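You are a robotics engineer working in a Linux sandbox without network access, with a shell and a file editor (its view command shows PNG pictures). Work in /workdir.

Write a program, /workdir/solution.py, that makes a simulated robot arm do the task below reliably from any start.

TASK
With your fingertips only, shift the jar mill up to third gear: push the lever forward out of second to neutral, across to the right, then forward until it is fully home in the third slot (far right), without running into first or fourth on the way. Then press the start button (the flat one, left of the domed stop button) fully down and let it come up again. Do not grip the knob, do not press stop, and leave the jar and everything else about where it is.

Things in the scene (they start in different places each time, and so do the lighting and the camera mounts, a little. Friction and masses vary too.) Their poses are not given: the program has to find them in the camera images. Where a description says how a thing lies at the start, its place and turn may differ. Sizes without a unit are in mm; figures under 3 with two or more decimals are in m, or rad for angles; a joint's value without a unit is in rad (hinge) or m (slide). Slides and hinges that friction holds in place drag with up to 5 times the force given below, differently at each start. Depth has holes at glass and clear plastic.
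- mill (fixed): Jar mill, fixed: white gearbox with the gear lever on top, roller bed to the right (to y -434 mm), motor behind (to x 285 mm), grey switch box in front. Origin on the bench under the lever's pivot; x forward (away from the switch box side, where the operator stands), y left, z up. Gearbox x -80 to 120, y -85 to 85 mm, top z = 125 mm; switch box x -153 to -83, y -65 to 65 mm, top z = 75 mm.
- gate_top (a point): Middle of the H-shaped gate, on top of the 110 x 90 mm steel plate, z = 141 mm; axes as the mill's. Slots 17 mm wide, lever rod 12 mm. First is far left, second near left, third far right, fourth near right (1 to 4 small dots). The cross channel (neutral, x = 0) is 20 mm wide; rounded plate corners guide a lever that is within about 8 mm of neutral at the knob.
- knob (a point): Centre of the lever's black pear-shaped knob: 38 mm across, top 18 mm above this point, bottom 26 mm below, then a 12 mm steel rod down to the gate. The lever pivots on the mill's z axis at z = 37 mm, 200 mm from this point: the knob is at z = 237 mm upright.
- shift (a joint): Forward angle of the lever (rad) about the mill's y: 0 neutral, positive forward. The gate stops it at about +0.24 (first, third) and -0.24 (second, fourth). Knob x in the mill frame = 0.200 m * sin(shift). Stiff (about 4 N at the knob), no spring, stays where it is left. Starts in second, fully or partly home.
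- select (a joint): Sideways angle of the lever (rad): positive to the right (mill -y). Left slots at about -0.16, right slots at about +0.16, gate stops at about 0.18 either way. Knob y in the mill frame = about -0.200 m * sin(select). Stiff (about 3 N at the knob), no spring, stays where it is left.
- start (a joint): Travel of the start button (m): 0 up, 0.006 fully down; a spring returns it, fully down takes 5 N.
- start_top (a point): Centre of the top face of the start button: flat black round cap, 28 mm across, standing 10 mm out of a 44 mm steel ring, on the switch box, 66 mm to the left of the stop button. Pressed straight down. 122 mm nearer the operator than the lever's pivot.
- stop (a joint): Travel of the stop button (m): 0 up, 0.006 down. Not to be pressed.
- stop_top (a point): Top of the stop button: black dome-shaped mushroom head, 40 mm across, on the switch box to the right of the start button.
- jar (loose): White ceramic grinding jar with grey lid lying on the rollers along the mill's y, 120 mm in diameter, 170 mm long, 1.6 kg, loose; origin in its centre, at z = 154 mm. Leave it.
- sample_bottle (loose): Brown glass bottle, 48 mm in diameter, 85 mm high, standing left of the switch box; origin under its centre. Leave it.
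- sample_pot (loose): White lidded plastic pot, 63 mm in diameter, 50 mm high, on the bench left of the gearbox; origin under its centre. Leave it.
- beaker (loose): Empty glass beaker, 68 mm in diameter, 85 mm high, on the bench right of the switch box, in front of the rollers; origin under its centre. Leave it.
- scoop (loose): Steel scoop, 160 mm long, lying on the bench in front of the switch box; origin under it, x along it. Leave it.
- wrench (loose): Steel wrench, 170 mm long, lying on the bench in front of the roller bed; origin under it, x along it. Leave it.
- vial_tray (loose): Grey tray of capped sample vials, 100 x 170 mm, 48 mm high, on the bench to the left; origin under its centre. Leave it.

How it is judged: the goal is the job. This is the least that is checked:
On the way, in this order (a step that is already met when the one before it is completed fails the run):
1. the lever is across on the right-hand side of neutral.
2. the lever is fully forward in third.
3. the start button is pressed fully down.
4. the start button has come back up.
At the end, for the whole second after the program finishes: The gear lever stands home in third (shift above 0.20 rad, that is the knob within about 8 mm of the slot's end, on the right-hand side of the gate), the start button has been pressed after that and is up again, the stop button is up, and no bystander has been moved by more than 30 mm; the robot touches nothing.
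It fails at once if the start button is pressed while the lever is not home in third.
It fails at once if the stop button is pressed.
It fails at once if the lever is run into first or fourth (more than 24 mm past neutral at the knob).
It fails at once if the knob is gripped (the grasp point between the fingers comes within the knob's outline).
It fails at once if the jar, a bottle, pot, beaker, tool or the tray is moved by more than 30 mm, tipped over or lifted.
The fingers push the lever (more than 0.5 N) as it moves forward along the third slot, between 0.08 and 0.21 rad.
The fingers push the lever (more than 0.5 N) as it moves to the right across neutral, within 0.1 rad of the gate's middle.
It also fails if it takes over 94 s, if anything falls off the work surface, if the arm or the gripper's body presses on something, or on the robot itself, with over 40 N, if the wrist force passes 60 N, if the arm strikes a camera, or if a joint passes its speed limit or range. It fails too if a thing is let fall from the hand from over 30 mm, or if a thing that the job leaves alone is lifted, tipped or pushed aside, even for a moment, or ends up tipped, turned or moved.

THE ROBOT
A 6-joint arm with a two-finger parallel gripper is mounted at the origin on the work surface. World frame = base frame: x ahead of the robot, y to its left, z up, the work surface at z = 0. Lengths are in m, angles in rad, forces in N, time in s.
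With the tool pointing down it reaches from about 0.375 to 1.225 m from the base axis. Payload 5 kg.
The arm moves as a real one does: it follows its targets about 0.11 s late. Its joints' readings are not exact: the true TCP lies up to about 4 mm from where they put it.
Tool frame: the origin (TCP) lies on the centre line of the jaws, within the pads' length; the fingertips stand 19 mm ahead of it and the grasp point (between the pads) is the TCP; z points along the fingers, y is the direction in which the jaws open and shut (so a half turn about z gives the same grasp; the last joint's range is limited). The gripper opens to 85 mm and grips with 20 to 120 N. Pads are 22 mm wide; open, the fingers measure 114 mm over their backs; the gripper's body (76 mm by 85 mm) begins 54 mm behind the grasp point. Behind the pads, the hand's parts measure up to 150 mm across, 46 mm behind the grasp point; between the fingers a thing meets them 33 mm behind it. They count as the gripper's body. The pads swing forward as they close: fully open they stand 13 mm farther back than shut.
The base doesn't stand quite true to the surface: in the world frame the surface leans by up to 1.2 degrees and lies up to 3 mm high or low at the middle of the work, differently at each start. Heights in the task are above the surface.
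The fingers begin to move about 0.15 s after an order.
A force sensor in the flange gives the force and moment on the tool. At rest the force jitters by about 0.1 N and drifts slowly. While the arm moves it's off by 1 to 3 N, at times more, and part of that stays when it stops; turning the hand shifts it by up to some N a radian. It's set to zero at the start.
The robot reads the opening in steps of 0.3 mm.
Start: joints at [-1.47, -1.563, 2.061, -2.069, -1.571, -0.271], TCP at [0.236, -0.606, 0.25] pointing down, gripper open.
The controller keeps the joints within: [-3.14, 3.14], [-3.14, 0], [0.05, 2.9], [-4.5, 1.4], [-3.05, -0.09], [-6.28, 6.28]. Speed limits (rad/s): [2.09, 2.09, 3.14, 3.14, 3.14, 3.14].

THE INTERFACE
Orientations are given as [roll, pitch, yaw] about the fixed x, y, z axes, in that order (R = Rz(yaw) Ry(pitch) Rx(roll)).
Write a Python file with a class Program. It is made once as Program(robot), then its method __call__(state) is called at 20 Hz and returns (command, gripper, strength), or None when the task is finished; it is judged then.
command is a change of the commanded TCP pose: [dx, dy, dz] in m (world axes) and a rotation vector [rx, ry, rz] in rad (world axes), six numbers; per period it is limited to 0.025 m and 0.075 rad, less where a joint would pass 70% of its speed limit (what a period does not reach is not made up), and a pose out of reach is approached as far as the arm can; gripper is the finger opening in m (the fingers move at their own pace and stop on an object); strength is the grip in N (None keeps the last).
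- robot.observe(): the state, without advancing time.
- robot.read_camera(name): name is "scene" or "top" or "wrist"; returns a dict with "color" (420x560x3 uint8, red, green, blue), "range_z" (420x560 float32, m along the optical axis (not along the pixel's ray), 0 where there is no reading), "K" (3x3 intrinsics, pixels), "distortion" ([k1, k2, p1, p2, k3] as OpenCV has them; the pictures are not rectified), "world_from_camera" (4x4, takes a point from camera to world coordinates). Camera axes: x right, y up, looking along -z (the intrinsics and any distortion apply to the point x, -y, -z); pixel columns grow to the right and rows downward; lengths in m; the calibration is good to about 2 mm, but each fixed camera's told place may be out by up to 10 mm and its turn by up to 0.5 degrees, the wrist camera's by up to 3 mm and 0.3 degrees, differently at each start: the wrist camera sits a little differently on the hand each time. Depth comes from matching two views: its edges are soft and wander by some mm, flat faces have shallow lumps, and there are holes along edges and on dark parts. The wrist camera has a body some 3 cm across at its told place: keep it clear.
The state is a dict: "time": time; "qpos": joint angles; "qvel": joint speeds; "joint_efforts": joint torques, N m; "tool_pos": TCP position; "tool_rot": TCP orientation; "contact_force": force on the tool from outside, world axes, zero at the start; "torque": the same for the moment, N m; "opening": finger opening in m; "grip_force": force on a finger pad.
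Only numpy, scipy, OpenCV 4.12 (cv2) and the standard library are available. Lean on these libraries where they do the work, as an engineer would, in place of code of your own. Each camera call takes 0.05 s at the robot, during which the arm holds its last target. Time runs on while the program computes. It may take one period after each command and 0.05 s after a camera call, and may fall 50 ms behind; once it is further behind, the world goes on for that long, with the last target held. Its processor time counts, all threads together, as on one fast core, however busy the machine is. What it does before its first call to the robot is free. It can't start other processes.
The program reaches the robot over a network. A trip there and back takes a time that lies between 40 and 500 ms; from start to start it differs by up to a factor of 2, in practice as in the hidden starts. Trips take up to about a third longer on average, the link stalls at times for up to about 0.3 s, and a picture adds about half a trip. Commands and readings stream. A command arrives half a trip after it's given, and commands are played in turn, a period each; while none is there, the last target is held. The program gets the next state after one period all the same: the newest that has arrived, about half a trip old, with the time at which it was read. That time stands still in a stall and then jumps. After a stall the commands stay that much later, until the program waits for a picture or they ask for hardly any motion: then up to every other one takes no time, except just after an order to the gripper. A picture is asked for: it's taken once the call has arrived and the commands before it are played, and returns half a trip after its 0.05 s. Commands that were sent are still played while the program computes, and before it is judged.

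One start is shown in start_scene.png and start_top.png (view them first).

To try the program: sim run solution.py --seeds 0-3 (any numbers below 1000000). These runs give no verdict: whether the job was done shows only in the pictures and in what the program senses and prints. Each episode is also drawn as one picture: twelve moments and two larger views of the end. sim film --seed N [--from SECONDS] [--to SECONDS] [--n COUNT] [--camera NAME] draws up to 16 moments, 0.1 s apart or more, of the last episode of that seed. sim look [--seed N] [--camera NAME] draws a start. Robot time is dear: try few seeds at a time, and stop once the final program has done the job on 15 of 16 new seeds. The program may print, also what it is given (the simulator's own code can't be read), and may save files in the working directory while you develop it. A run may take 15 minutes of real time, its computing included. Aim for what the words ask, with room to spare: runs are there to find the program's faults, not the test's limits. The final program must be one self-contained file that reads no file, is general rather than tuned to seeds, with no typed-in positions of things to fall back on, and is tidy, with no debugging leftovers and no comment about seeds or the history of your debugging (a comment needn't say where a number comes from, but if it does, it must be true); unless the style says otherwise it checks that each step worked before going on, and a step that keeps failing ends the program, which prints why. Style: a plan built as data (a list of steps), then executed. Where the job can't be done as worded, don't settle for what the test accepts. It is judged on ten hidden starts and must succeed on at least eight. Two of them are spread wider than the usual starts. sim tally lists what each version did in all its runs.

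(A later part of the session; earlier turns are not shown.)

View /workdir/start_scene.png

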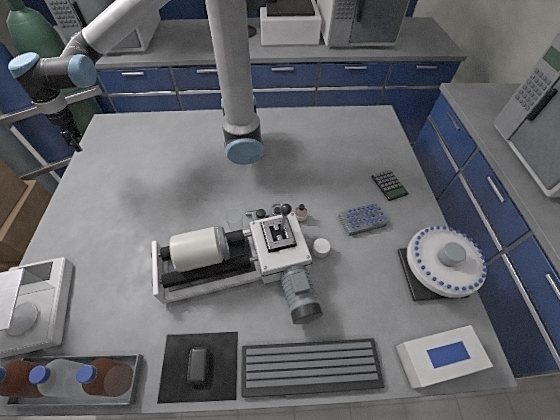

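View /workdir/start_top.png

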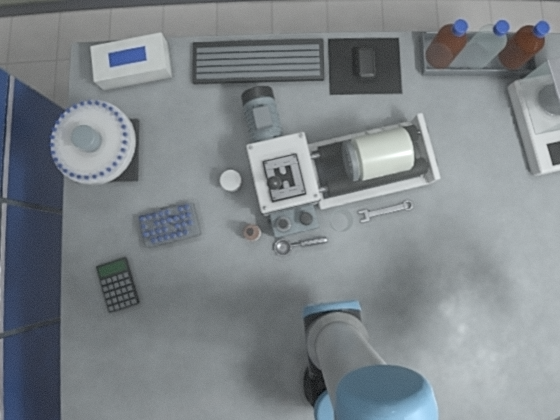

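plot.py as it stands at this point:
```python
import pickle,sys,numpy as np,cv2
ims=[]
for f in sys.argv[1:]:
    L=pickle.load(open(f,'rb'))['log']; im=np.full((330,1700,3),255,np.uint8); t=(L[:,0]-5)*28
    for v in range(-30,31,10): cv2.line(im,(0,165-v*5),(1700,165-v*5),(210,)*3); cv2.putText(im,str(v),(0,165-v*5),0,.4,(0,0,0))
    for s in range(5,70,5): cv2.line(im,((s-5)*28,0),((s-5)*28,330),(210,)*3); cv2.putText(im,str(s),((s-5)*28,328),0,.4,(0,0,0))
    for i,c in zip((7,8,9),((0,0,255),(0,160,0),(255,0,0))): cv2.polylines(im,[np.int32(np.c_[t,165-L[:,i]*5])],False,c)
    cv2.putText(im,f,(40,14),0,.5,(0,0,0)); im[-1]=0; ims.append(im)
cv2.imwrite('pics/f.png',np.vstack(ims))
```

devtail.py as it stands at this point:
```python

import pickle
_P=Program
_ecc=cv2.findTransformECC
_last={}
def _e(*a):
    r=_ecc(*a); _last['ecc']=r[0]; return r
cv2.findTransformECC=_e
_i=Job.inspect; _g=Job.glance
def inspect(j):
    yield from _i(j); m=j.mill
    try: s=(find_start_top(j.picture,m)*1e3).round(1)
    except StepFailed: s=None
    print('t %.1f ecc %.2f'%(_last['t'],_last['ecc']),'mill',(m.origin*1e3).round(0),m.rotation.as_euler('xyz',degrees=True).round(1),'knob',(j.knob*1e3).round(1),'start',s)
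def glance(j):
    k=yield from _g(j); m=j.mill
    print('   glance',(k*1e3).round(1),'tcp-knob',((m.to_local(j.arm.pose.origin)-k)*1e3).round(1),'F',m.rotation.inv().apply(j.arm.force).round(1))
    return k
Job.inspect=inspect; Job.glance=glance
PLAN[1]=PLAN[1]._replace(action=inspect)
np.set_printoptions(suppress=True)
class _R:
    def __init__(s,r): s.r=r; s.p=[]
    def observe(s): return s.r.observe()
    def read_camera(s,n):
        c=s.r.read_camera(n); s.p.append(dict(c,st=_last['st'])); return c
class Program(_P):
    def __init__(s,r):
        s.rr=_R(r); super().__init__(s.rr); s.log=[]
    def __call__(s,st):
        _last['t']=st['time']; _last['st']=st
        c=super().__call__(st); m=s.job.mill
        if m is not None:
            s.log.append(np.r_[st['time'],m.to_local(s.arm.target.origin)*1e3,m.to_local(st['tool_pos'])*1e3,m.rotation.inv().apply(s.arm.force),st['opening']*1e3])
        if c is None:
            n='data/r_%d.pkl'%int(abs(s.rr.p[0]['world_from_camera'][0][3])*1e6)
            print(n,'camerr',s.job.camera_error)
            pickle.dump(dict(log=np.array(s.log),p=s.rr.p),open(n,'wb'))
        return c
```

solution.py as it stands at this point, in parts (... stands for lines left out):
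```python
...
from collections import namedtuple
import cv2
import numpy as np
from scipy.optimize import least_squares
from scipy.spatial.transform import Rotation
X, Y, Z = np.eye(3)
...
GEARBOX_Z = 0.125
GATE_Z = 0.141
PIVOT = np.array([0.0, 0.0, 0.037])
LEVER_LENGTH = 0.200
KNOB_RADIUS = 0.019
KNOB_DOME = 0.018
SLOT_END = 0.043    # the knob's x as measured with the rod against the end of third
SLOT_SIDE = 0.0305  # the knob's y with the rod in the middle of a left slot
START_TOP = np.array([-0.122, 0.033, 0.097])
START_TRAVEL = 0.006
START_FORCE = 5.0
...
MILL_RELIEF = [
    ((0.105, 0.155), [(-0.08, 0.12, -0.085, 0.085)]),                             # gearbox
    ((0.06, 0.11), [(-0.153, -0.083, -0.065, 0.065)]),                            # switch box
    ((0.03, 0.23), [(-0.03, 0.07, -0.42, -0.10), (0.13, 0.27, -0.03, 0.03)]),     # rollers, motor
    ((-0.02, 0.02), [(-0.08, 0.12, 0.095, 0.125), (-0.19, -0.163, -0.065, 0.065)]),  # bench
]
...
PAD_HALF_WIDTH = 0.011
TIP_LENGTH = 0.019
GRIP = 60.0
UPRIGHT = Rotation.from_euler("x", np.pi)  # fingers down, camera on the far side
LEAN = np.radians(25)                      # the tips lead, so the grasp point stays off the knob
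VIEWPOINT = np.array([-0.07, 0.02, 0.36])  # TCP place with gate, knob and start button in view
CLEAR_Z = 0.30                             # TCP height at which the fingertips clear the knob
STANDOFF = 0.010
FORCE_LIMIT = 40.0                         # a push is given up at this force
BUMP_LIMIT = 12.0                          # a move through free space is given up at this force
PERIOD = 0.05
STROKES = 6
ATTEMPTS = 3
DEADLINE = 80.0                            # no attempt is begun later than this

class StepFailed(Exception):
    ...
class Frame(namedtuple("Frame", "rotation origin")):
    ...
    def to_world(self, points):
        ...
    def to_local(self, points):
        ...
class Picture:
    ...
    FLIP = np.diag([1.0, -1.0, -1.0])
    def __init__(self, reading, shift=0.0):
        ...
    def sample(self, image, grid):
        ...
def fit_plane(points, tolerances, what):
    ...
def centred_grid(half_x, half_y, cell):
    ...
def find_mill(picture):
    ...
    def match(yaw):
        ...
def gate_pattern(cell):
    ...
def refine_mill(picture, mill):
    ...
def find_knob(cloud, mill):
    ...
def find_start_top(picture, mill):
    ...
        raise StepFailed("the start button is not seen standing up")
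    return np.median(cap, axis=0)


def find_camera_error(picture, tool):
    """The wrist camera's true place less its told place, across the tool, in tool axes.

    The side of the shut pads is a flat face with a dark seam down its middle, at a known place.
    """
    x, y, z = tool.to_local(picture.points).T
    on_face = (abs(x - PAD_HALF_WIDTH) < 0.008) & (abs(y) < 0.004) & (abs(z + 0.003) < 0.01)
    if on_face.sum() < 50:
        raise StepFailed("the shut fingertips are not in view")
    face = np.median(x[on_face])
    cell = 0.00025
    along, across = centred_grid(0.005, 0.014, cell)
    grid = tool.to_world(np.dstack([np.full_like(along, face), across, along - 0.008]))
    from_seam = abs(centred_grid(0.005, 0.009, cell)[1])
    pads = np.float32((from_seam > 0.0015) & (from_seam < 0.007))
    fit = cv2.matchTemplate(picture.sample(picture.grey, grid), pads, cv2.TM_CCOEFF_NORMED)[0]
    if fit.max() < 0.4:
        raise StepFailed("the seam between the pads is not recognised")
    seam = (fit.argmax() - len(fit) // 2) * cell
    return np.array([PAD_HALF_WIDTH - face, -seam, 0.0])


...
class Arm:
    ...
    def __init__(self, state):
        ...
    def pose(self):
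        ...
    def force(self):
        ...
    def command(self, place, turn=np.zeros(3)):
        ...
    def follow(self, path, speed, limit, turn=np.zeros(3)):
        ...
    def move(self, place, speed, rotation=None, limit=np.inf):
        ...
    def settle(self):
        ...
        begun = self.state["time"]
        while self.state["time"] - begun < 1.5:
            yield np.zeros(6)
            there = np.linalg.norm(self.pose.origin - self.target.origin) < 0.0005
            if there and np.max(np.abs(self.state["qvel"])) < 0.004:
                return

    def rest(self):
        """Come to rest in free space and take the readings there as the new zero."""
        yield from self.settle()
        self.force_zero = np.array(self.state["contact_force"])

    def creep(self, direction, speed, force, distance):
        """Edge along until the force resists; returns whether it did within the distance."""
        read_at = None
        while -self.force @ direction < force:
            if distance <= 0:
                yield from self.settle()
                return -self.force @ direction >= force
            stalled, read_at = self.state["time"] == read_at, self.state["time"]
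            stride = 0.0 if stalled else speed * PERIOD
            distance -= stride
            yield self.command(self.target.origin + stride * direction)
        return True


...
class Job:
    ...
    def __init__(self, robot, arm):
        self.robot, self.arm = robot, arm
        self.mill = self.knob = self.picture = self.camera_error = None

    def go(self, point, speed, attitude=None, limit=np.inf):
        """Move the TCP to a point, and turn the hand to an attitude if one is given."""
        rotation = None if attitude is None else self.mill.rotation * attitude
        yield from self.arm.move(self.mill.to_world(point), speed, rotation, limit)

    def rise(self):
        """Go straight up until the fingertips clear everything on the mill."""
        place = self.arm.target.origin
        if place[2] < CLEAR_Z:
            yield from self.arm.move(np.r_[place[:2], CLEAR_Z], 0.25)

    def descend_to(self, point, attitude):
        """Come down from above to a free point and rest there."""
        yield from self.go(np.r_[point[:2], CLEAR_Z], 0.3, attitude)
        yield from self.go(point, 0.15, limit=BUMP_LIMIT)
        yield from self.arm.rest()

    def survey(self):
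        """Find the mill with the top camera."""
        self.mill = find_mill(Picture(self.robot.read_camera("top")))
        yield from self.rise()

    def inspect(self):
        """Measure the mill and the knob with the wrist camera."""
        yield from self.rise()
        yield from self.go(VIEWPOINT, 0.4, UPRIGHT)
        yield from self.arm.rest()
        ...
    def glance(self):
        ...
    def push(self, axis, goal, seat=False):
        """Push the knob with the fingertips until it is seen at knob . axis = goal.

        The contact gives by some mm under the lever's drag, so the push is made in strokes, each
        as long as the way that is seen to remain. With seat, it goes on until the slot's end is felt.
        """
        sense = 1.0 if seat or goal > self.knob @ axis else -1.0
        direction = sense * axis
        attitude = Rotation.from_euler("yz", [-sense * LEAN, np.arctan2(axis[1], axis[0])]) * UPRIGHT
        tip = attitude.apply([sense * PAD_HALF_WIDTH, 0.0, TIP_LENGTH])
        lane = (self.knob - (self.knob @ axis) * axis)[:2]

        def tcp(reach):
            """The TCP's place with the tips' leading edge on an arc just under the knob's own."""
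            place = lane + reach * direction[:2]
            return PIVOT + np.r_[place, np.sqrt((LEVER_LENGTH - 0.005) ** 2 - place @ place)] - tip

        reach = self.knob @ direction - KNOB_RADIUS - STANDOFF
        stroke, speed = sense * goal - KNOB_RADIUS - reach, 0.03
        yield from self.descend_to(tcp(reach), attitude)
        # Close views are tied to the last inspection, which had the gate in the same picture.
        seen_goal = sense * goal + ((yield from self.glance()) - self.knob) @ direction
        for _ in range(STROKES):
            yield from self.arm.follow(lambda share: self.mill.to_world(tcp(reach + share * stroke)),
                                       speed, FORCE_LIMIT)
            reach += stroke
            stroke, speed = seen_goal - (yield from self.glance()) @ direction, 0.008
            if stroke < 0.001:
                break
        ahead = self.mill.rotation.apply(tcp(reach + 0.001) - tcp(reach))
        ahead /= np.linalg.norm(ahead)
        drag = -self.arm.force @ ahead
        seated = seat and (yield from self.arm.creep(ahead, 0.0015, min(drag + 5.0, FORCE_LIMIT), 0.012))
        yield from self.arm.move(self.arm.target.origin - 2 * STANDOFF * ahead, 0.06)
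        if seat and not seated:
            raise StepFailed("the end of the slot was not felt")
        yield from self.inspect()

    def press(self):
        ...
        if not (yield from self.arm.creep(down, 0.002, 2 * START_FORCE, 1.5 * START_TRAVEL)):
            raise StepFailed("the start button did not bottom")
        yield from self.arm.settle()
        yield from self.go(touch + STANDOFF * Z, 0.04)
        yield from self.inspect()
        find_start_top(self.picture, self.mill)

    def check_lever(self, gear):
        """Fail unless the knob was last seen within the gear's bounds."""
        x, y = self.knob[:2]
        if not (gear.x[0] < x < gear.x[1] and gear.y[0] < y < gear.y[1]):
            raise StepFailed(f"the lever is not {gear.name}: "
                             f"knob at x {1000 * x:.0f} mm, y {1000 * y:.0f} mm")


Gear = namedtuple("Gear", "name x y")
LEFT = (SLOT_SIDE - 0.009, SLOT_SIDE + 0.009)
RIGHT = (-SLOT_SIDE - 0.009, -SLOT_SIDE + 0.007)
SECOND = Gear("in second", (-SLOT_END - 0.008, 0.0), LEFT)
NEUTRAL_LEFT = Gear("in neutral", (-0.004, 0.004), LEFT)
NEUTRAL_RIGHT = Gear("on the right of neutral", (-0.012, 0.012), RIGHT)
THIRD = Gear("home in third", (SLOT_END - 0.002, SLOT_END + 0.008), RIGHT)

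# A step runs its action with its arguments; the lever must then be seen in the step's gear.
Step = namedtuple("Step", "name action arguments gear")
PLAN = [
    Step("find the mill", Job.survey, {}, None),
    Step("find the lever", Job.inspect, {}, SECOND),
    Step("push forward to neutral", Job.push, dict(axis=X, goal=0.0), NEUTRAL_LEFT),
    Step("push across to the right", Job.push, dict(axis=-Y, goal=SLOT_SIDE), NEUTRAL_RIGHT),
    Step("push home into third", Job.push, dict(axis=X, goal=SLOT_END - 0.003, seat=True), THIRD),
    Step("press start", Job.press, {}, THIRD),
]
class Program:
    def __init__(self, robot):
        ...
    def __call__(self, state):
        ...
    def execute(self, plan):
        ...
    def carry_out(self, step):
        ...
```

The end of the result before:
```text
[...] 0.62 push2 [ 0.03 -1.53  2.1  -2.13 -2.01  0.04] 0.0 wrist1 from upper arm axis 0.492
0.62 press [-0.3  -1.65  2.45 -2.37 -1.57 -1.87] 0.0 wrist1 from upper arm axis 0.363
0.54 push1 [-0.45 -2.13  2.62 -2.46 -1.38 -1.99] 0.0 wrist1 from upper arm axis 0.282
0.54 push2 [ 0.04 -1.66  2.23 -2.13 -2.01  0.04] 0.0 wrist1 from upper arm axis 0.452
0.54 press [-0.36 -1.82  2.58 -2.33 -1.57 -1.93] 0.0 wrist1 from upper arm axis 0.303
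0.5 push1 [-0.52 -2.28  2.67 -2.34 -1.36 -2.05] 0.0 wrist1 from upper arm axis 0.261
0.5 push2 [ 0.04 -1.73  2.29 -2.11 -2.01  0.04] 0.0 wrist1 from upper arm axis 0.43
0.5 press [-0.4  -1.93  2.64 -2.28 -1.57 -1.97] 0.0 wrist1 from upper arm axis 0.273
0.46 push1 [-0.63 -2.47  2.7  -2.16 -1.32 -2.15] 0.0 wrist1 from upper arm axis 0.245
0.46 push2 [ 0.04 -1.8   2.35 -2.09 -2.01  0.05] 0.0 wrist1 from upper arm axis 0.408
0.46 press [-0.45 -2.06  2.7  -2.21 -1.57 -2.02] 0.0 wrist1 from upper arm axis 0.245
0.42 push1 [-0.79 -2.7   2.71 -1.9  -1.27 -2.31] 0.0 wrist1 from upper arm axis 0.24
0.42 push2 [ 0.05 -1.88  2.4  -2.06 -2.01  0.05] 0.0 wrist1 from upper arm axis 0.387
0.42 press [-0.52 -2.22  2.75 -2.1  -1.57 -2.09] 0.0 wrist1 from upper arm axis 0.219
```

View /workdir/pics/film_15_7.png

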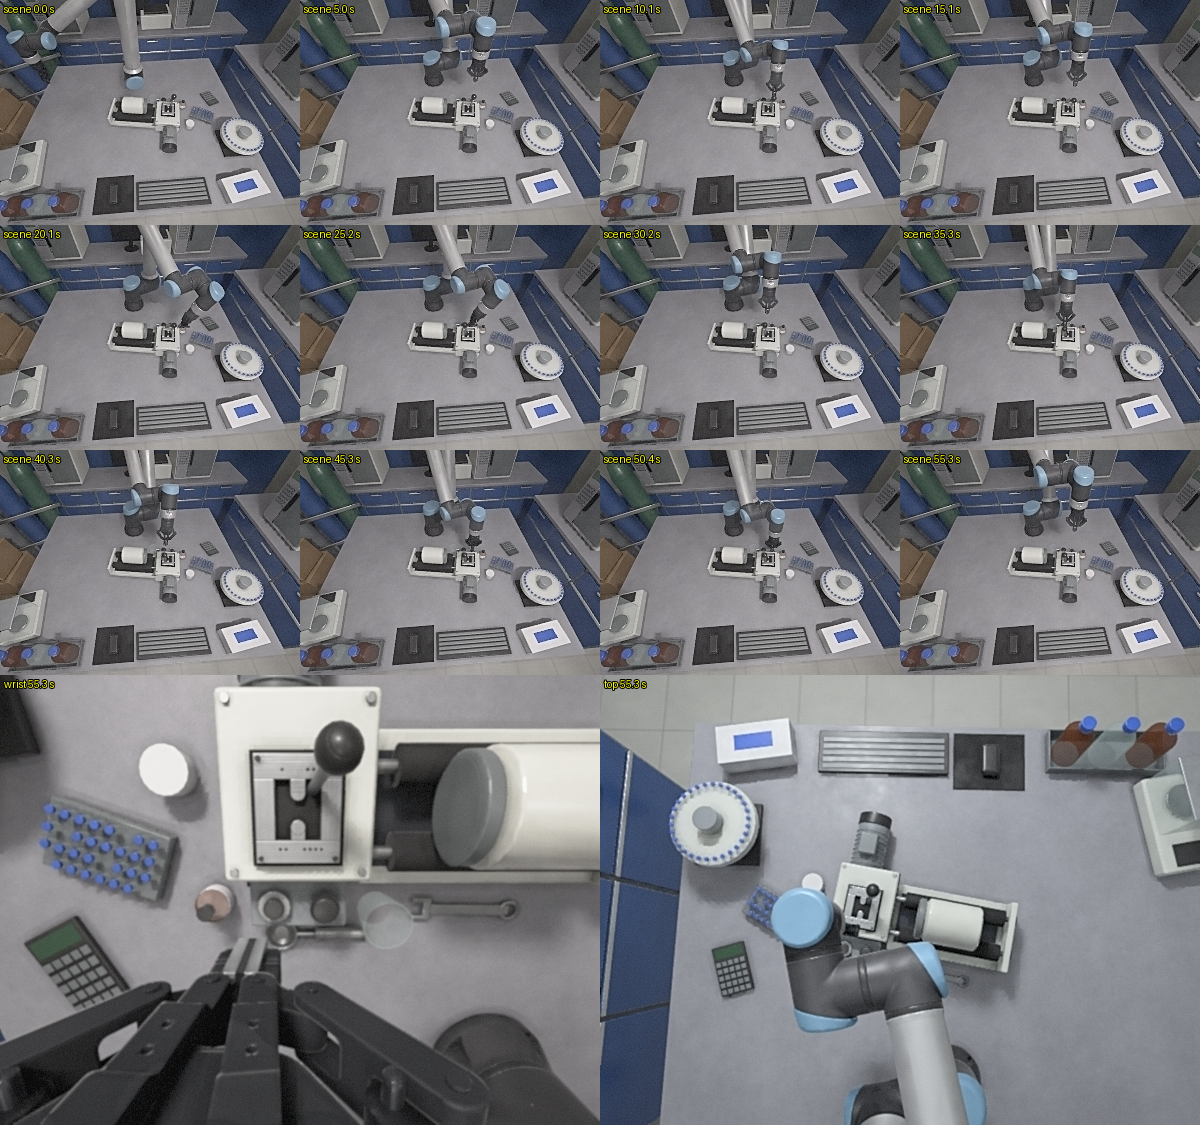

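```bash
cd /workdir; python3 - <<'E'
s=open('solution.py').read()
def rep(a,b):
    global s
    assert a in s,a
    s=s.replace(a,b)
def between(a,b,new):
    global s
    i=s.index(a); j=s.index(b,i); s=s[:i]+new+s[j:]
between("    def rest(self","    def creep",'''    def rest(self):
        """Come to rest on the target, in free space, and take the force there as the new zero."""
        goal = self.target
        for _ in range(ATTEMPTS):
            yield from self.settle()
            if np.linalg.norm(self.pose.origin - goal.origin) < 0.002:
                self.force_zero = np.array(self.state["contact_force"])
                return
            # The controller drops what a period cannot reach, so the remainder is sent again.
            self.target = self.pose
            yield from self.move(goal.origin, 0.1, goal.rotation)
        raise StepFailed("the arm does not reach its target")

''')
between("    def rise(self","    def survey",'''    def rise(self):
        """Back away from what is being pushed, then go up until the fingertips clear the mill."""
        if self.ahead is not None:
            yield from self.arm.move(self.arm.target.origin - 2 * STANDOFF * self.ahead, 0.06)
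            self.ahead = None
        place = self.arm.target.origin
        if place[2] < CLEAR_Z:
            yield from self.arm.move(np.r_[place[:2], CLEAR_Z], 0.25)

    def descend_to(self, point, attitude):
        """Come down from above to a free point and rest there."""
        yield from self.go(np.r_[point[:2], CLEAR_Z], 0.3, attitude)
        yield from self.arm.rest()
        yield from self.go(point, 0.15, limit=BUMP_LIMIT)
        yield from self.arm.rest()

''')
rep("self.picture = self.camera_error = None\n","self.picture = self.camera_error = None\n        self.ahead = None  # world direction of the push under way\n")
between("        ahead = self.mill.rotation.apply(tcp","    def check_lever",'''        if seat:
            tangent = self.mill.rotation.apply(tcp(reach + 0.001) - tcp(reach))
            self.ahead = tangent / np.linalg.norm(tangent)
            stop_force = min(SEAT_FORCE - self.arm.force @ self.ahead, FORCE_LIMIT)
            if not (yield from self.arm.creep(self.ahead, 0.0015, stop_force, 0.012)):
                raise StepFailed("the end of the slot was not felt")
        yield from self.inspect()

    def press(self):
        """Press the start button until it bottoms, let it go and see that it is up again."""
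        self.check_lever(THIRD)
        touch = find_start_top(self.picture, self.mill) + TIP_LENGTH * Z
        yield from self.descend_to(touch + STANDOFF * Z, UPRIGHT)
        self.ahead = self.mill.rotation.apply(-Z)
        if not (yield from self.arm.creep(self.ahead, 0.005, 1.5, 2 * STANDOFF)):
            raise StepFailed("the start button was not felt")
        touched_at = self.arm.pose.origin
        if not (yield from self.arm.creep(self.ahead, 0.001, START_FORCE + 3.0, 1.5 * START_TRAVEL)):
            raise StepFailed("the start button did not bottom")
        travel = (self.arm.pose.origin - touched_at) @ self.ahead
        if travel < START_TRAVEL / 2:
            raise StepFailed(f"the press was stopped after {1000 * travel:.1f} mm")
        yield from self.inspect()
        find_start_top(self.picture, self.mill)

''')
rep("        for _ in range(STROKES):\n","        self.ahead = self.mill.rotation.apply(direction)\n        for _ in range(STROKES):\n")
rep("FORCE_LIMIT = 40.0 ","SEAT_FORCE = 5.0                           # this much over the lever's drag is the slot's end\nFORCE_LIMIT = 40.0 ")
rep('''    if fit.max() < 0.4:
        raise StepFailed("the seam between the pads is not recognised")
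    seam = (fit.argmax() - len(fit) // 2) * cell
''','''    seam = (fit.argmax() - len(fit) // 2) * cell if fit.max() > 0.4 else 0.0
''')
rep("at a known place.\n","at a known place.\n    If the light hides the seam, the sideways error stays: the face is wide enough to bear it.\n")
rep('Gear("in neutral", (-0.004, 0.004), LEFT)','Gear("in neutral", (-0.004, 0.004), (0.01, LEFT[1]))')
rep('Gear = namedtuple','# The places the lever passes through, as bounds on the knob\'s x and y.\nGear = namedtuple')
open('solution.py','w').write(s)
s=open('devtail.py').read()
rep("    print('   glance'","    if 0: print('   glance'")
rep("    return k\nJob","    _last.setdefault('d',[]).append(np.linalg.norm((m.to_local(j.arm.pose.origin)-k)[:2])); _last.setdefault('F',[]).append(np.linalg.norm(j.arm.force[:2]))\n    return k\nJob")
rep("            print(n,'camerr',s.job.camera_error)","            L=np.array(s.log); B=L[L[:,6]<124]; print(n,'min tcp-knob %.1f drag %.1f'%(min(_last['d'])*1e3,max(_last['F'])),'button travel %.1f'%(B[np.argmax(B[:,9]>1.2),6]-B[:,6].min()) if len(B) else '')")
open('devtail.py','w').write(s)
E
rm data/r_*; cat solution.py devtail.py > dev.py; sim run dev.py --seeds 8-11; python3 plot.py data/r_*; sed -n '/^class Job/,$p' solution.py
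```

View /workdir/pics/f.png

```text
seed 8: ran (59.99 s, 0.46 s of it while the program computed)
  peaks (forces smoothed over 0.04 s; joint_speed as a share of its limit): {'wrist_N': 16.39, 'joint_speed': 0.45}
  printed:
    t 5.8 ecc 0.95 mill [630. 287.  -1.] [0.1 0.9 9.5] knob [-21.   32.2 233.4] start [-119.7   32.8   96.5]
    t 16.1 ecc 0.96 mill [630. 287.  -1.] [0.  0.8 9.5] knob [ -0.4  32.3 234.9] start [-119.8   32.8   96.7]
    t 30.1 ecc 0.95 mill [630. 287.  -1.] [-0.   0.8  9.6] knob [ -0.7 -30.5 235.3] start [-119.9   32.6   96.8]
    t 43.7 ecc 0.97 mill [630. 287.  -1.] [0.  0.8 9.5] knob [ 42.7 -29.9 230.5] start [-120.2   31.4   96.7]
    t 58.2 ecc 0.96 mill [630. 287.  -1.] [-0.   0.8  9.5] knob [ 42.7 -30.  230.5] start [-119.4   31.7   96.8]
    Done: the lever is home in third and start has been pressed and is up again.
    data/r_415751.pkl min tcp-knob 30.8 drag 5.5 button travel 5.7
seed 9: ran (61.29 s, 0.58 s of it while the program computed)
  peaks (forces smoothed over 0.04 s; joint_speed as a share of its limit): {'wrist_N': 19.41, 'joint_speed': 0.41}
  printed:
    t 5.0 ecc 0.94 mill [588.  91.  -2.] [-0.1  1.   9.4] knob [-24.9  29.6 233.9] start [-120.9   31.6   96.3]
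    t 16.1 ecc 0.93 mill [589.  91.  -2.] [-0.   1.   9.4] knob [ -0.3  29.3 235.6] start [-120.    32.4   96.6]
    t 30.8 ecc 0.93 mill [588.  92.  -2.] [-0.   1.   9.3] knob [ -0.2 -30.2 235.9] start [-120.2   30.8   96.4]
    t 45.4 ecc 0.95 mill [588.  92.  -2.] [-0.   1.   9.2] knob [ 43.3 -29.9 230.9] start [-120.9   31.1   96.7]
    t 59.3 ecc 0.95 mill [588.  92.  -2.] [-0.   1.   9.2] knob [ 43.5 -29.9 231. ] start [-120.    31.2   96.6]
    Done: the lever is home in third and start has been pressed and is up again.
    data/r_406877.pkl min tcp-knob 31.2 drag 5.3 button travel 6.3
seed 10: ran (64.8 s, 0.53 s of it while the program computed)
  peaks (forces smoothed over 0.04 s; joint_speed as a share of its limit): {'wrist_N': 19.86, 'joint_speed': 0.4}
  printed:
    t 5.1 ecc 0.93 mill [563.  19.  -0.] [  0.6   1.3 -12.1] knob [-30.   33.  231.4] start [-119.2   32.9   96.6]
    t 17.3 ecc 0.94 mill [563.  19.  -0.] [  0.6   1.2 -12.1] knob [ -0.3  32.9 234. ] start [-118.5   31.9   96.7]
    t 33.4 ecc 0.96 mill [563.  19.  -0.] [  0.6   1.2 -12.1] knob [ -0.6 -29.7 234.7] start [-119.5   32.1   96.7]
    t 48.5 ecc 0.96 mill [563.  19.  -0.] [  0.6   1.2 -12.1] knob [ 42.3 -29.7 229.9] start [-119.3   32.    96.7]
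    t 62.7 ecc 0.96 mill [563.  19.  -0.] [  0.6   1.2 -12.1] knob [ 42.  -29.8 229.9] start [-118.4   32.5   96.7]
    Done: the lever is home in third and start has been pressed and is up again.
    data/r_431417.pkl min tcp-knob 31.2 drag 6.0 button travel 6.1
seed 11: ran (59.38 s, 0.52 s of it while the program computed)
  peaks (forces smoothed over 0.04 s; joint_speed as a share of its limit): {'wrist_N': 17.87, 'joint_speed': 0.5}
  printed:
    t 5.3 ecc 0.95 mill [491. 197.  -4.] [ -0.6  -0.  -16.3] knob [-39.6  30.2 231. ] start [-120.    33.6   96.7]
    t 16.6 ecc 0.95 mill [491. 197.  -4.] [ -0.5  -0.  -16.3] knob [ -0.8  30.2 235.2] start [-120.2   32.1   96.6]
    t 30.1 ecc 0.93 mill [491. 197.  -4.] [ -0.5  -0.  -16.3] knob [ -0.9 -30.1 235.3] start [-119.9   32.4   96.8]
    t 43.7 ecc 0.95 mill [491. 197.  -4.] [ -0.5  -0.  -16.4] knob [ 42.7 -29.8 230.3] start [-119.7   31.9   96.6]
    t 57.5 ecc 0.95 mill [491. 197.  -4.] [ -0.5  -0.  -16.4] knob [ 42.6 -30.1 230.3] start [-119.9   32.1   96.6]
    Done: the lever is home in third and start has been pressed and is up again.
    data/r_370856.pkl min tcp-knob 31.2 drag 6.2 button travel 6.2
seed 8 drawn, picture: /workdir/pics/film_19_8.png
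seed 9 drawn, picture: /workdir/pics/film_19_9.png
seed 10 drawn, picture: /workdir/pics/film_19_10.png
seed 11 drawn, picture: /workdir/pics/film_19_11.png
4 run
class Job:
    """The actions that the plan is made of, and what they have found out so far."""

    def __init__(self, robot, arm):
        self.robot, self.arm = robot, arm
        self.mill = self.knob = self.picture = self.camera_error = None
        self.ahead = None  # world direction of the push under way

    def go(self, point, speed, attitude=None, limit=np.inf):
        """Move the TCP to a point, and turn the hand to an attitude if one is given."""
        rotation = None if attitude is None else self.mill.rotation * attitude
        yield from self.arm.move(self.mill.to_world(point), speed, rotation, limit)

    def rise(self):
        """Back away from what is being pushed, then go up until the fingertips clear the mill."""
        if self.ahead is not None:
            yield from self.arm.move(self.arm.target.origin - 2 * STANDOFF * self.ahead, 0.06)
            self.ahead = None
        place = self.arm.target.origin
        if place[2] < CLEAR_Z:
            yield from self.arm.move(np.r_[place[:2], CLEAR_Z], 0.25)

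    def descend_to(self, point, attitude):
        """Come down from above to a free point and rest there."""
        yield from self.go(np.r_[point[:2], CLEAR_Z], 0.3, attitude)
        yield from self.arm.rest()
        yield from self.go(point, 0.15, limit=BUMP_LIMIT)
        yield from self.arm.rest()

    def survey(self):
        """Find the mill with the top camera."""
        self.mill = find_mill(Picture(self.robot.read_camera("top")))
        yield from self.rise()

    def inspect(self):
        """Measure the mill and the knob with the wrist camera."""
        yield from self.rise()
        yield from self.go(VIEWPOINT, 0.4, UPRIGHT)
        yield from self.arm.rest()
        reading, tool = self.robot.read_camera("wrist"), self.arm.pose
        if self.camera_error is None:
            self.camera_error = find_camera_error(Picture(reading), tool)
        self.picture = Picture(reading, tool.rotation.apply(self.camera_error))
        self.mill = refine_mill(self.picture, self.mill)
        self.knob = find_knob(self.picture.points, self.mill)

    def glance(self):
        """Where the knob is now, seen from close by with the fingers left out of the picture."""
        yield from self.arm.settle()
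        reading, tool = self.robot.read_camera("wrist"), self.arm.pose
        points = Picture(reading, tool.rotation.apply(self.camera_error)).points
        x, _, z = tool.to_local(points).T
        hand = (z < -0.025) | ((x < PAD_HALF_WIDTH + 0.005) & (z < TIP_LENGTH + 0.01))
        return find_knob(points[~hand], self.mill)

    def push(self, axis, goal, seat=False):
        """Push the knob with the fingertips until it is seen at knob . axis = goal.

        The contact gives by some mm under the lever's drag, so the push is made in strokes, each
        as long as the way that is seen to remain. With seat, it goes on until the slot's end is felt.
        """
        sense = 1.0 if seat or goal > self.knob @ axis else -1.0
        direction = sense * axis
        attitude = Rotation.from_euler("yz", [-sense * LEAN, np.arctan2(axis[1], axis[0])]) * UPRIGHT
        tip = attitude.apply([sense * PAD_HALF_WIDTH, 0.0, TIP_LENGTH])
        lane = (self.knob - (self.knob @ axis) * axis)[:2]

        def tcp(reach):
            """The TCP's place with the tips' leading edge on an arc just under the knob's own."""
            place = lane + reach * direction[:2]
            return PIVOT + np.r_[place, np.sqrt((LEVER_LENGTH - 0.005) ** 2 - place @ place)] - tip

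        reach = self.knob @ direction - KNOB_RADIUS - STANDOFF
        stroke, speed = sense * goal - KNOB_RADIUS - reach, 0.03
        yield from self.descend_to(tcp(reach), attitude)
        # Close views are tied to the last inspection, which had the gate in the same picture.
        seen_goal = sense * goal + ((yield from self.glance()) - self.knob) @ direction
        self.ahead = self.mill.rotation.apply(direction)
        for _ in range(STROKES):
            yield from self.arm.follow(lambda share: self.mill.to_world(tcp(reach + share * stroke)),
                                       speed, FORCE_LIMIT)
            reach += stroke
            stroke, speed = seen_goal - (yield from self.glance()) @ direction, 0.008
            if stroke < 0.001:
                break
        if seat:
            tangent = self.mill.rotation.apply(tcp(reach + 0.001) - tcp(reach))
            self.ahead = tangent / np.linalg.norm(tangent)
            stop_force = min(SEAT_FORCE - self.arm.force @ self.ahead, FORCE_LIMIT)
            if not (yield from self.arm.creep(self.ahead, 0.0015, stop_force, 0.012)):
                raise StepFailed("the end of the slot was not felt")
        yield from self.inspect()

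    def press(self):
        """Press the start button until it bottoms, let it go and see that it is up again."""
        self.check_lever(THIRD)
        touch = find_start_top(self.picture, self.mill) + TIP_LENGTH * Z
        yield from self.descend_to(touch + STANDOFF * Z, UPRIGHT)
        self.ahead = self.mill.rotation.apply(-Z)
        if not (yield from self.arm.creep(self.ahead, 0.005, 1.5, 2 * STANDOFF)):
            raise StepFailed("the start button was not felt")
        touched_at = self.arm.pose.origin
        if not (yield from self.arm.creep(self.ahead, 0.001, START_FORCE + 3.0, 1.5 * START_TRAVEL)):
            raise StepFailed("the start button did not bottom")
        travel = (self.arm.pose.origin - touched_at) @ self.ahead
        if travel < START_TRAVEL / 2:
            raise StepFailed(f"the press was stopped after {1000 * travel:.1f} mm")
        yield from self.inspect()
        find_start_top(self.picture, self.mill)

    def check_lever(self, gear):
        """Fail unless the knob was last seen within the gear's bounds."""
        x, y = self.knob[:2]
        if not (gear.x[0] < x < gear.x[1] and gear.y[0] < y < gear.y[1]):
            raise StepFailed(f"the lever is not {gear.name}: "
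                             f"knob at x {1000 * x:.0f} mm, y {1000 * y:.0f} mm")


# The places the lever passes through, as bounds on the knob's x and y.
Gear = namedtuple("Gear", "name x y")
LEFT = (SLOT_SIDE - 0.009, SLOT_SIDE + 0.009)
RIGHT = (-SLOT_SIDE - 0.009, -SLOT_SIDE + 0.007)
SECOND = Gear("in second", (-SLOT_END - 0.008, 0.0), LEFT)
NEUTRAL_LEFT = Gear("in neutral", (-0.004, 0.004), (0.01, LEFT[1]))
NEUTRAL_RIGHT = Gear("on the right of neutral", (-0.012, 0.012), RIGHT)
THIRD = Gear("home in third", (SLOT_END - 0.002, SLOT_END + 0.008), RIGHT)

# A step runs its action with its arguments; the lever must then be seen in the step's gear.
Step = namedtuple("Step", "name action arguments gear")
PLAN = [
    Step("find the mill", Job.survey, {}, None),
    Step("find the lever", Job.inspect, {}, SECOND),
    Step("push forward to neutral", Job.push, dict(axis=X, goal=0.0), NEUTRAL_LEFT),
    Step("push across to the right", Job.push, dict(axis=-Y, goal=SLOT_SIDE), NEUTRAL_RIGHT),
    Step("push home into third", Job.push, dict(axis=X, goal=SLOT_END - 0.003, seat=True), THIRD),
    Step("press start", Job.press, {}, THIRD),
]


class Program:
    def __init__(self, robot):
        self.arm = Arm(robot.observe())
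        self.job = Job(robot, self.arm)
        self.commands = self.execute(PLAN)

    def __call__(self, state):
        self.arm.state = state
        command = next(self.commands, None)
        return None if command is None else (command, 0.0, GRIP)

    def execute(self, plan):
        for step in plan:
            if not (yield from self.carry_out(step)):
                print(f"Stopped: could not {step.name}.")
                return
        print("Done: the lever is home in third and start has been pressed and is up again.")

    def carry_out(self, step):
        """Try a step until it works, looking afresh before each new try; returns whether it did."""
        for attempt in range(ATTEMPTS):
            if self.arm.state["time"] > DEADLINE:
                print(f"{step.name}: out of time")
                break
            try:
                if attempt and self.job.knob is not None:
                    yield from self.job.inspect()
                yield from step.action(self.job, **step.arguments)
                if step.gear:
                    self.job.check_lever(step.gear)
                return True
            except StepFailed as reason:
                print(f"{step.name}, attempt {attempt + 1}: {reason}")
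                yield from self.job.rise()
        return False
```

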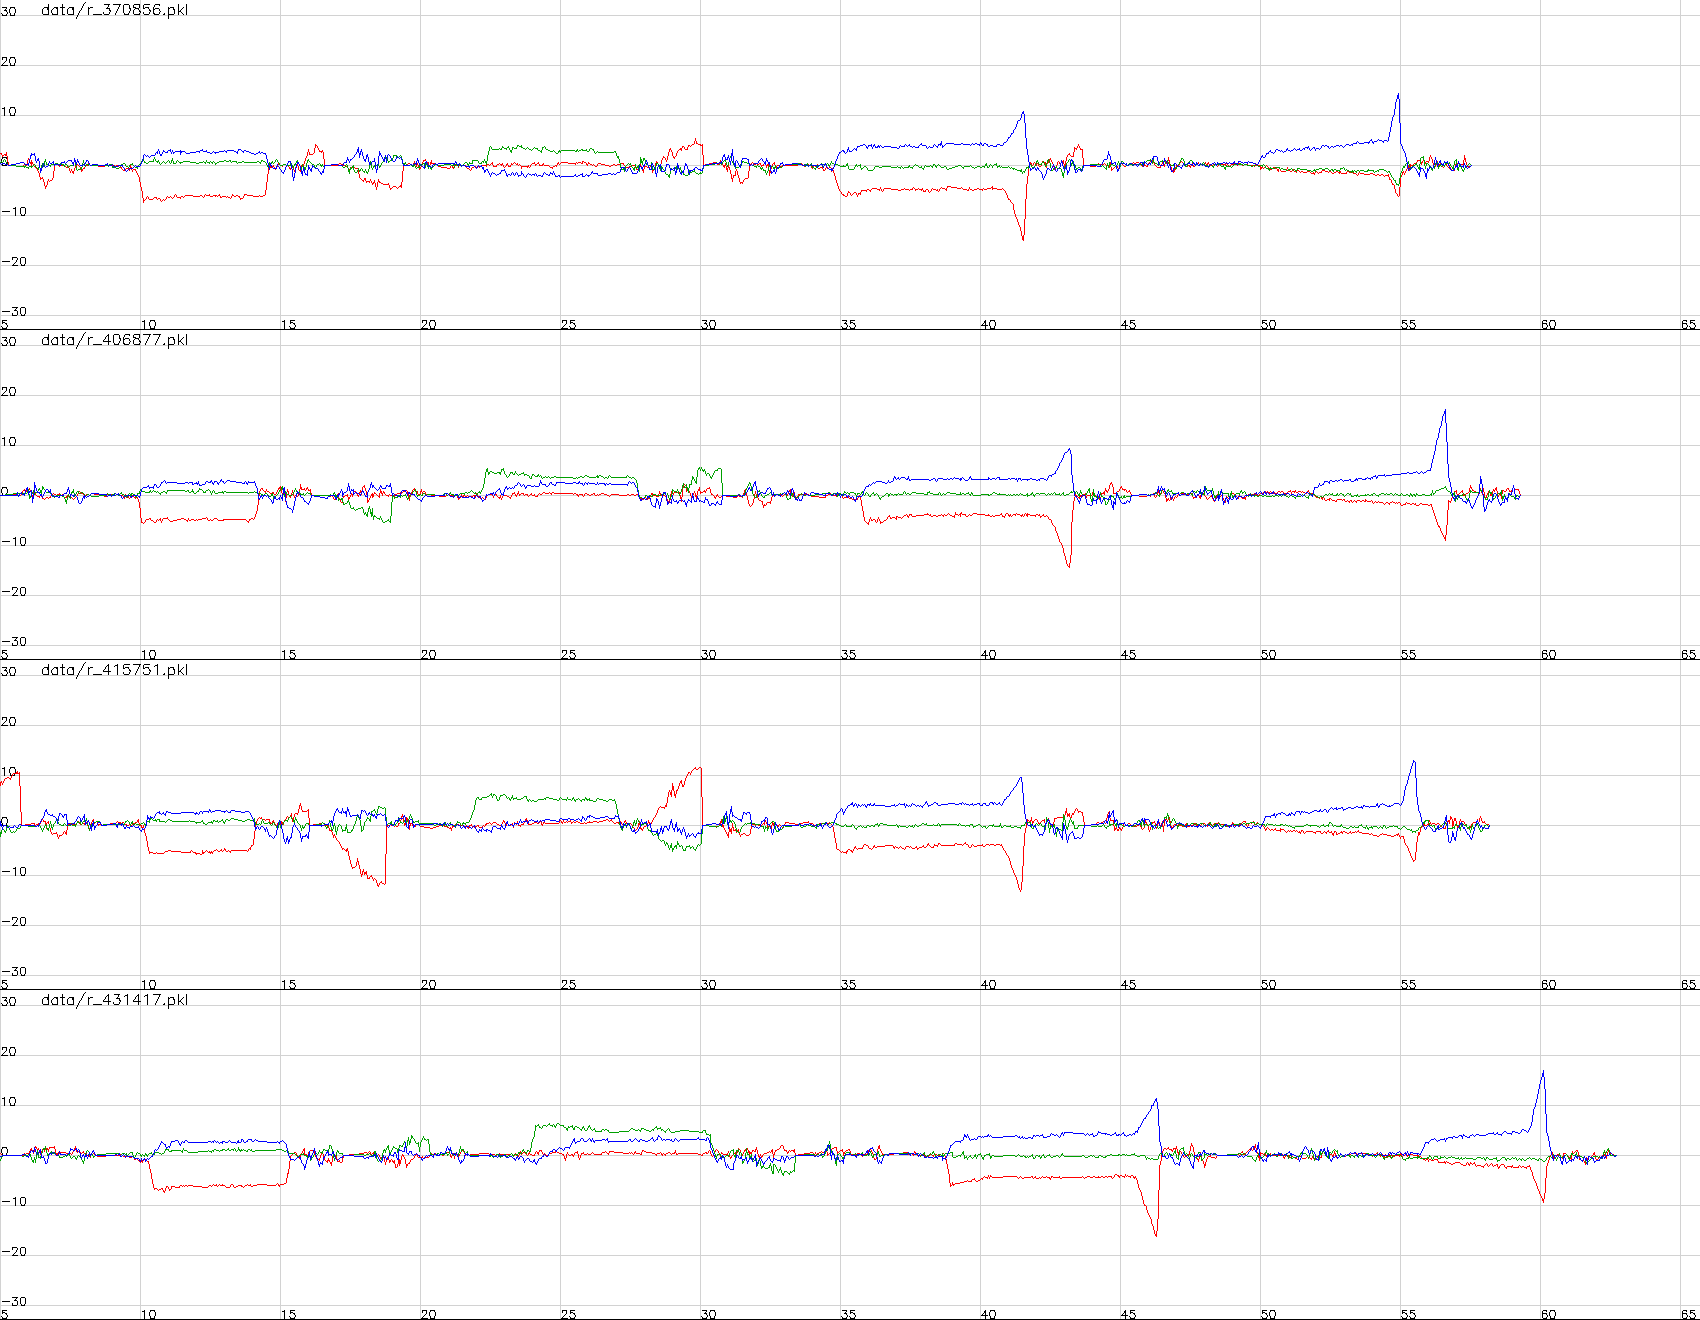

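```bash
cd /workdir; python3 - <<'E'
s=open('solution.py').read()
def rep(a,b):
    global s
    assert a in s,a
    s=s.replace(a,b)
rep('''        if not (yield from self.arm.creep(self.ahead, 0.001, START_FORCE + 3.0, 1.5 * START_TRAVEL)):
''','''        depth = (self.mill.to_world(touch) - touched_at) @ self.ahead + 2 * START_TRAVEL
        if not (yield from self.arm.creep(self.ahead, 0.001, START_FORCE + 3.0, depth)):
''')
rep('''mm")
        yield from self.inspect()
        find_start_top''','''mm")
        print(f"the start button bottomed {1000 * travel:.1f} mm after it was first felt")
        yield from self.inspect()
        find_start_top''')
rep('''            raise StepFailed(f"the lever is not {gear.name}: "
                             f"knob at x {1000 * x:.0f} mm, y {1000 * y:.0f} mm")
''','''            raise StepFailed(f"the lever is not {gear.name} ({where})")
        return f"the lever is {gear.name} ({where})"
''')
rep('''bounds."""
        x, y = self.knob[:2]
''','''bounds; returns a report."""
        x, y = self.knob[:2]
        where = f"knob at x {1000 * x:.1f} mm, y {1000 * y:.1f} mm"
''')
rep("                    self.job.check_lever(step.gear)\n",'                    print(f"{step.name}: {self.job.check_lever(step.gear)}")\n')
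rep("(SLOT_END - 0.002, ","(SLOT_END - 0.0025, ")
open('solution.py','w').write(s)
E
sim run solution.py --seeds 100-103; sim run solution.py --seeds 104-107
```

```text
seed 100: ran (58.63 s, 0.35 s of it while the program computed)
  peaks (forces smoothed over 0.04 s; joint_speed as a share of its limit): {'wrist_N': 15.97, 'joint_speed': 0.42}
  printed:
    find the lever: the lever is in second (knob at x -18.1 mm, y 31.1 mm)
    push forward to neutral: the lever is in neutral (knob at x -0.1 mm, y 31.4 mm)
    push across to the right: the lever is on the right of neutral (knob at x -0.1 mm, y -30.4 mm)
    push home into third: the lever is home in third (knob at x 42.5 mm, y -30.0 mm)
    the start button bottomed 6.0 mm after it was first felt
    press start: the lever is home in third (knob at x 42.4 mm, y -29.9 mm)
    Done: the lever is home in third and start has been pressed and is up again.
seed 101: ran (62.03 s, 0.32 s of it while the program computed)
  peaks (forces smoothed over 0.04 s; joint_speed as a share of its limit): {'wrist_N': 19.16, 'joint_speed': 0.38}
  printed:
    find the lever: the lever is in second (knob at x -35.6 mm, y 30.8 mm)
    push forward to neutral: the lever is in neutral (knob at x -0.7 mm, y 30.5 mm)
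    push across to the right: the lever is on the right of neutral (knob at x -0.8 mm, y -30.5 mm)
    push home into third: the lever is home in third (knob at x 42.7 mm, y -30.1 mm)
    the start button bottomed 6.0 mm after it was first felt
    press start: the lever is home in third (knob at x 42.7 mm, y -30.2 mm)
    Done: the lever is home in third and start has been pressed and is up again.
seed 102: ran (61.35 s, 0.41 s of it while the program computed)
  peaks (forces smoothed over 0.04 s; joint_speed as a share of its limit): {'wrist_N': 19.41, 'joint_speed': 0.42}
  printed:
    find the lever: the lever is in second (knob at x -26.0 mm, y 32.6 mm)
    push forward to neutral: the lever is in neutral (knob at x -0.4 mm, y 32.7 mm)
    push across to the right: the lever is on the right of neutral (knob at x -0.2 mm, y -30.7 mm)
    push home into third: the lever is home in third (knob at x 42.2 mm, y -30.8 mm)
    the start button bottomed 5.9 mm after it was first felt
    press start: the lever is home in third (knob at x 42.2 mm, y -31.0 mm)
    Done: the lever is home in third and start has been pressed and is up again.
seed 103: ran (58.91 s, 0.34 s of it while the program computed)
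  peaks (forces smoothed over 0.04 s; joint_speed as a share of its limit): {'wrist_N': 17.71, 'joint_speed': 0.38}
  printed:
    find the lever: the lever is in second (knob at x -21.4 mm, y 33.6 mm)
    push forward to neutral: the lever is in neutral (knob at x -0.4 mm, y 33.5 mm)
    push across to the right: the lever is on the right of neutral (knob at x 0.2 mm, y -30.8 mm)
    push home into third: the lever is home in third (knob at x 42.7 mm, y -30.9 mm)
    the start button bottomed 6.1 mm after it was first felt
    press start: the lever is home in third (knob at x 42.4 mm, y -30.9 mm)
    Done: the lever is home in third and start has been pressed and is up again.
seed 100 drawn, picture: /workdir/pics/film_23_100.png
seed 101 drawn, picture: /workdir/pics/film_23_101.png
seed 102 drawn, picture: /workdir/pics/film_23_102.png
seed 103 drawn, picture: /workdir/pics/film_23_103.png
4 run
seed 104: ran (63.89 s, 0.31 s of it while the program computed)
  peaks (forces smoothed over 0.04 s; joint_speed as a share of its limit): {'wrist_N': 20.21, 'joint_speed': 0.44}
  printed:
    find the lever: the lever is in second (knob at x -33.8 mm, y 31.3 mm)
    push forward to neutral: the lever is in neutral (knob at x -0.7 mm, y 31.5 mm)
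    push across to the right: the lever is on the right of neutral (knob at x -0.7 mm, y -30.6 mm)
    push home into third: the lever is home in third (knob at x 42.4 mm, y -30.3 mm)
    the start button bottomed 6.0 mm after it was first felt
    press start: the lever is home in third (knob at x 42.2 mm, y -30.5 mm)
    Done: the lever is home in third and start has been pressed and is up again.
seed 105: ran (64.3 s, 0.24 s of it while the program computed)
  peaks (forces smoothed over 0.04 s; joint_speed as a share of its limit): {'wrist_N': 18.32, 'joint_speed': 0.41}
  printed:
    find the lever: the lever is in second (knob at x -33.5 mm, y 32.8 mm)
    push forward to neutral: the lever is in neutral (knob at x -0.8 mm, y 32.8 mm)
    push across to the right: the lever is on the right of neutral (knob at x -0.6 mm, y -30.1 mm)
    push home into third: the lever is home in third (knob at x 42.2 mm, y -29.8 mm)
    the start button bottomed 6.0 mm after it was first felt
    press start: the lever is home in third (knob at x 42.3 mm, y -29.9 mm)
    Done: the lever is home in third and start has been pressed and is up again.
seed 106: ran (66.33 s, 0.38 s of it while the program computed)
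  peaks (forces smoothed over 0.04 s; joint_speed as a share of its limit): {'wrist_N': 21.24, 'joint_speed': 0.42}
  printed:
    find the lever: the lever is in second (knob at x -18.2 mm, y 33.1 mm)
    push forward to neutral: the lever is in neutral (knob at x -0.7 mm, y 32.5 mm)
    push across to the right: the lever is on the right of neutral (knob at x -0.4 mm, y -29.8 mm)
    push home into third: the lever is home in third (knob at x 42.6 mm, y -29.7 mm)
    the start button bottomed 5.6 mm after it was first felt
    press start: the lever is home in third (knob at x 42.7 mm, y -29.9 mm)
    Done: the lever is home in third and start has been pressed and is up again.
seed 107: ran (60.38 s, 0.53 s of it while the program computed)
  peaks (forces smoothed over 0.04 s; joint_speed as a share of its limit): {'wrist_N': 18.81, 'joint_speed': 0.39}
  printed:
    find the lever: the lever is in second (knob at x -30.8 mm, y 33.9 mm)
    push forward to neutral: the lever is in neutral (knob at x 0.3 mm, y 33.3 mm)
    push across to the right: the lever is on the right of neutral (knob at x 0.1 mm, y -30.2 mm)
    push home into third: the lever is home in third (knob at x 43.1 mm, y -30.2 mm)
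    the start button bottomed 6.0 mm after it was first felt
    press start: the lever is home in third (knob at x 43.0 mm, y -30.3 mm)
    Done: the lever is home in third and start has been pressed and is up again.
seed 104 drawn, picture: /workdir/pics/film_27_104.png
seed 105 drawn, picture: /workdir/pics/film_27_105.png
seed 106 drawn, picture: /workdir/pics/film_27_106.png
seed 107 drawn, picture: /workdir/pics/film_27_107.png
4 run
```

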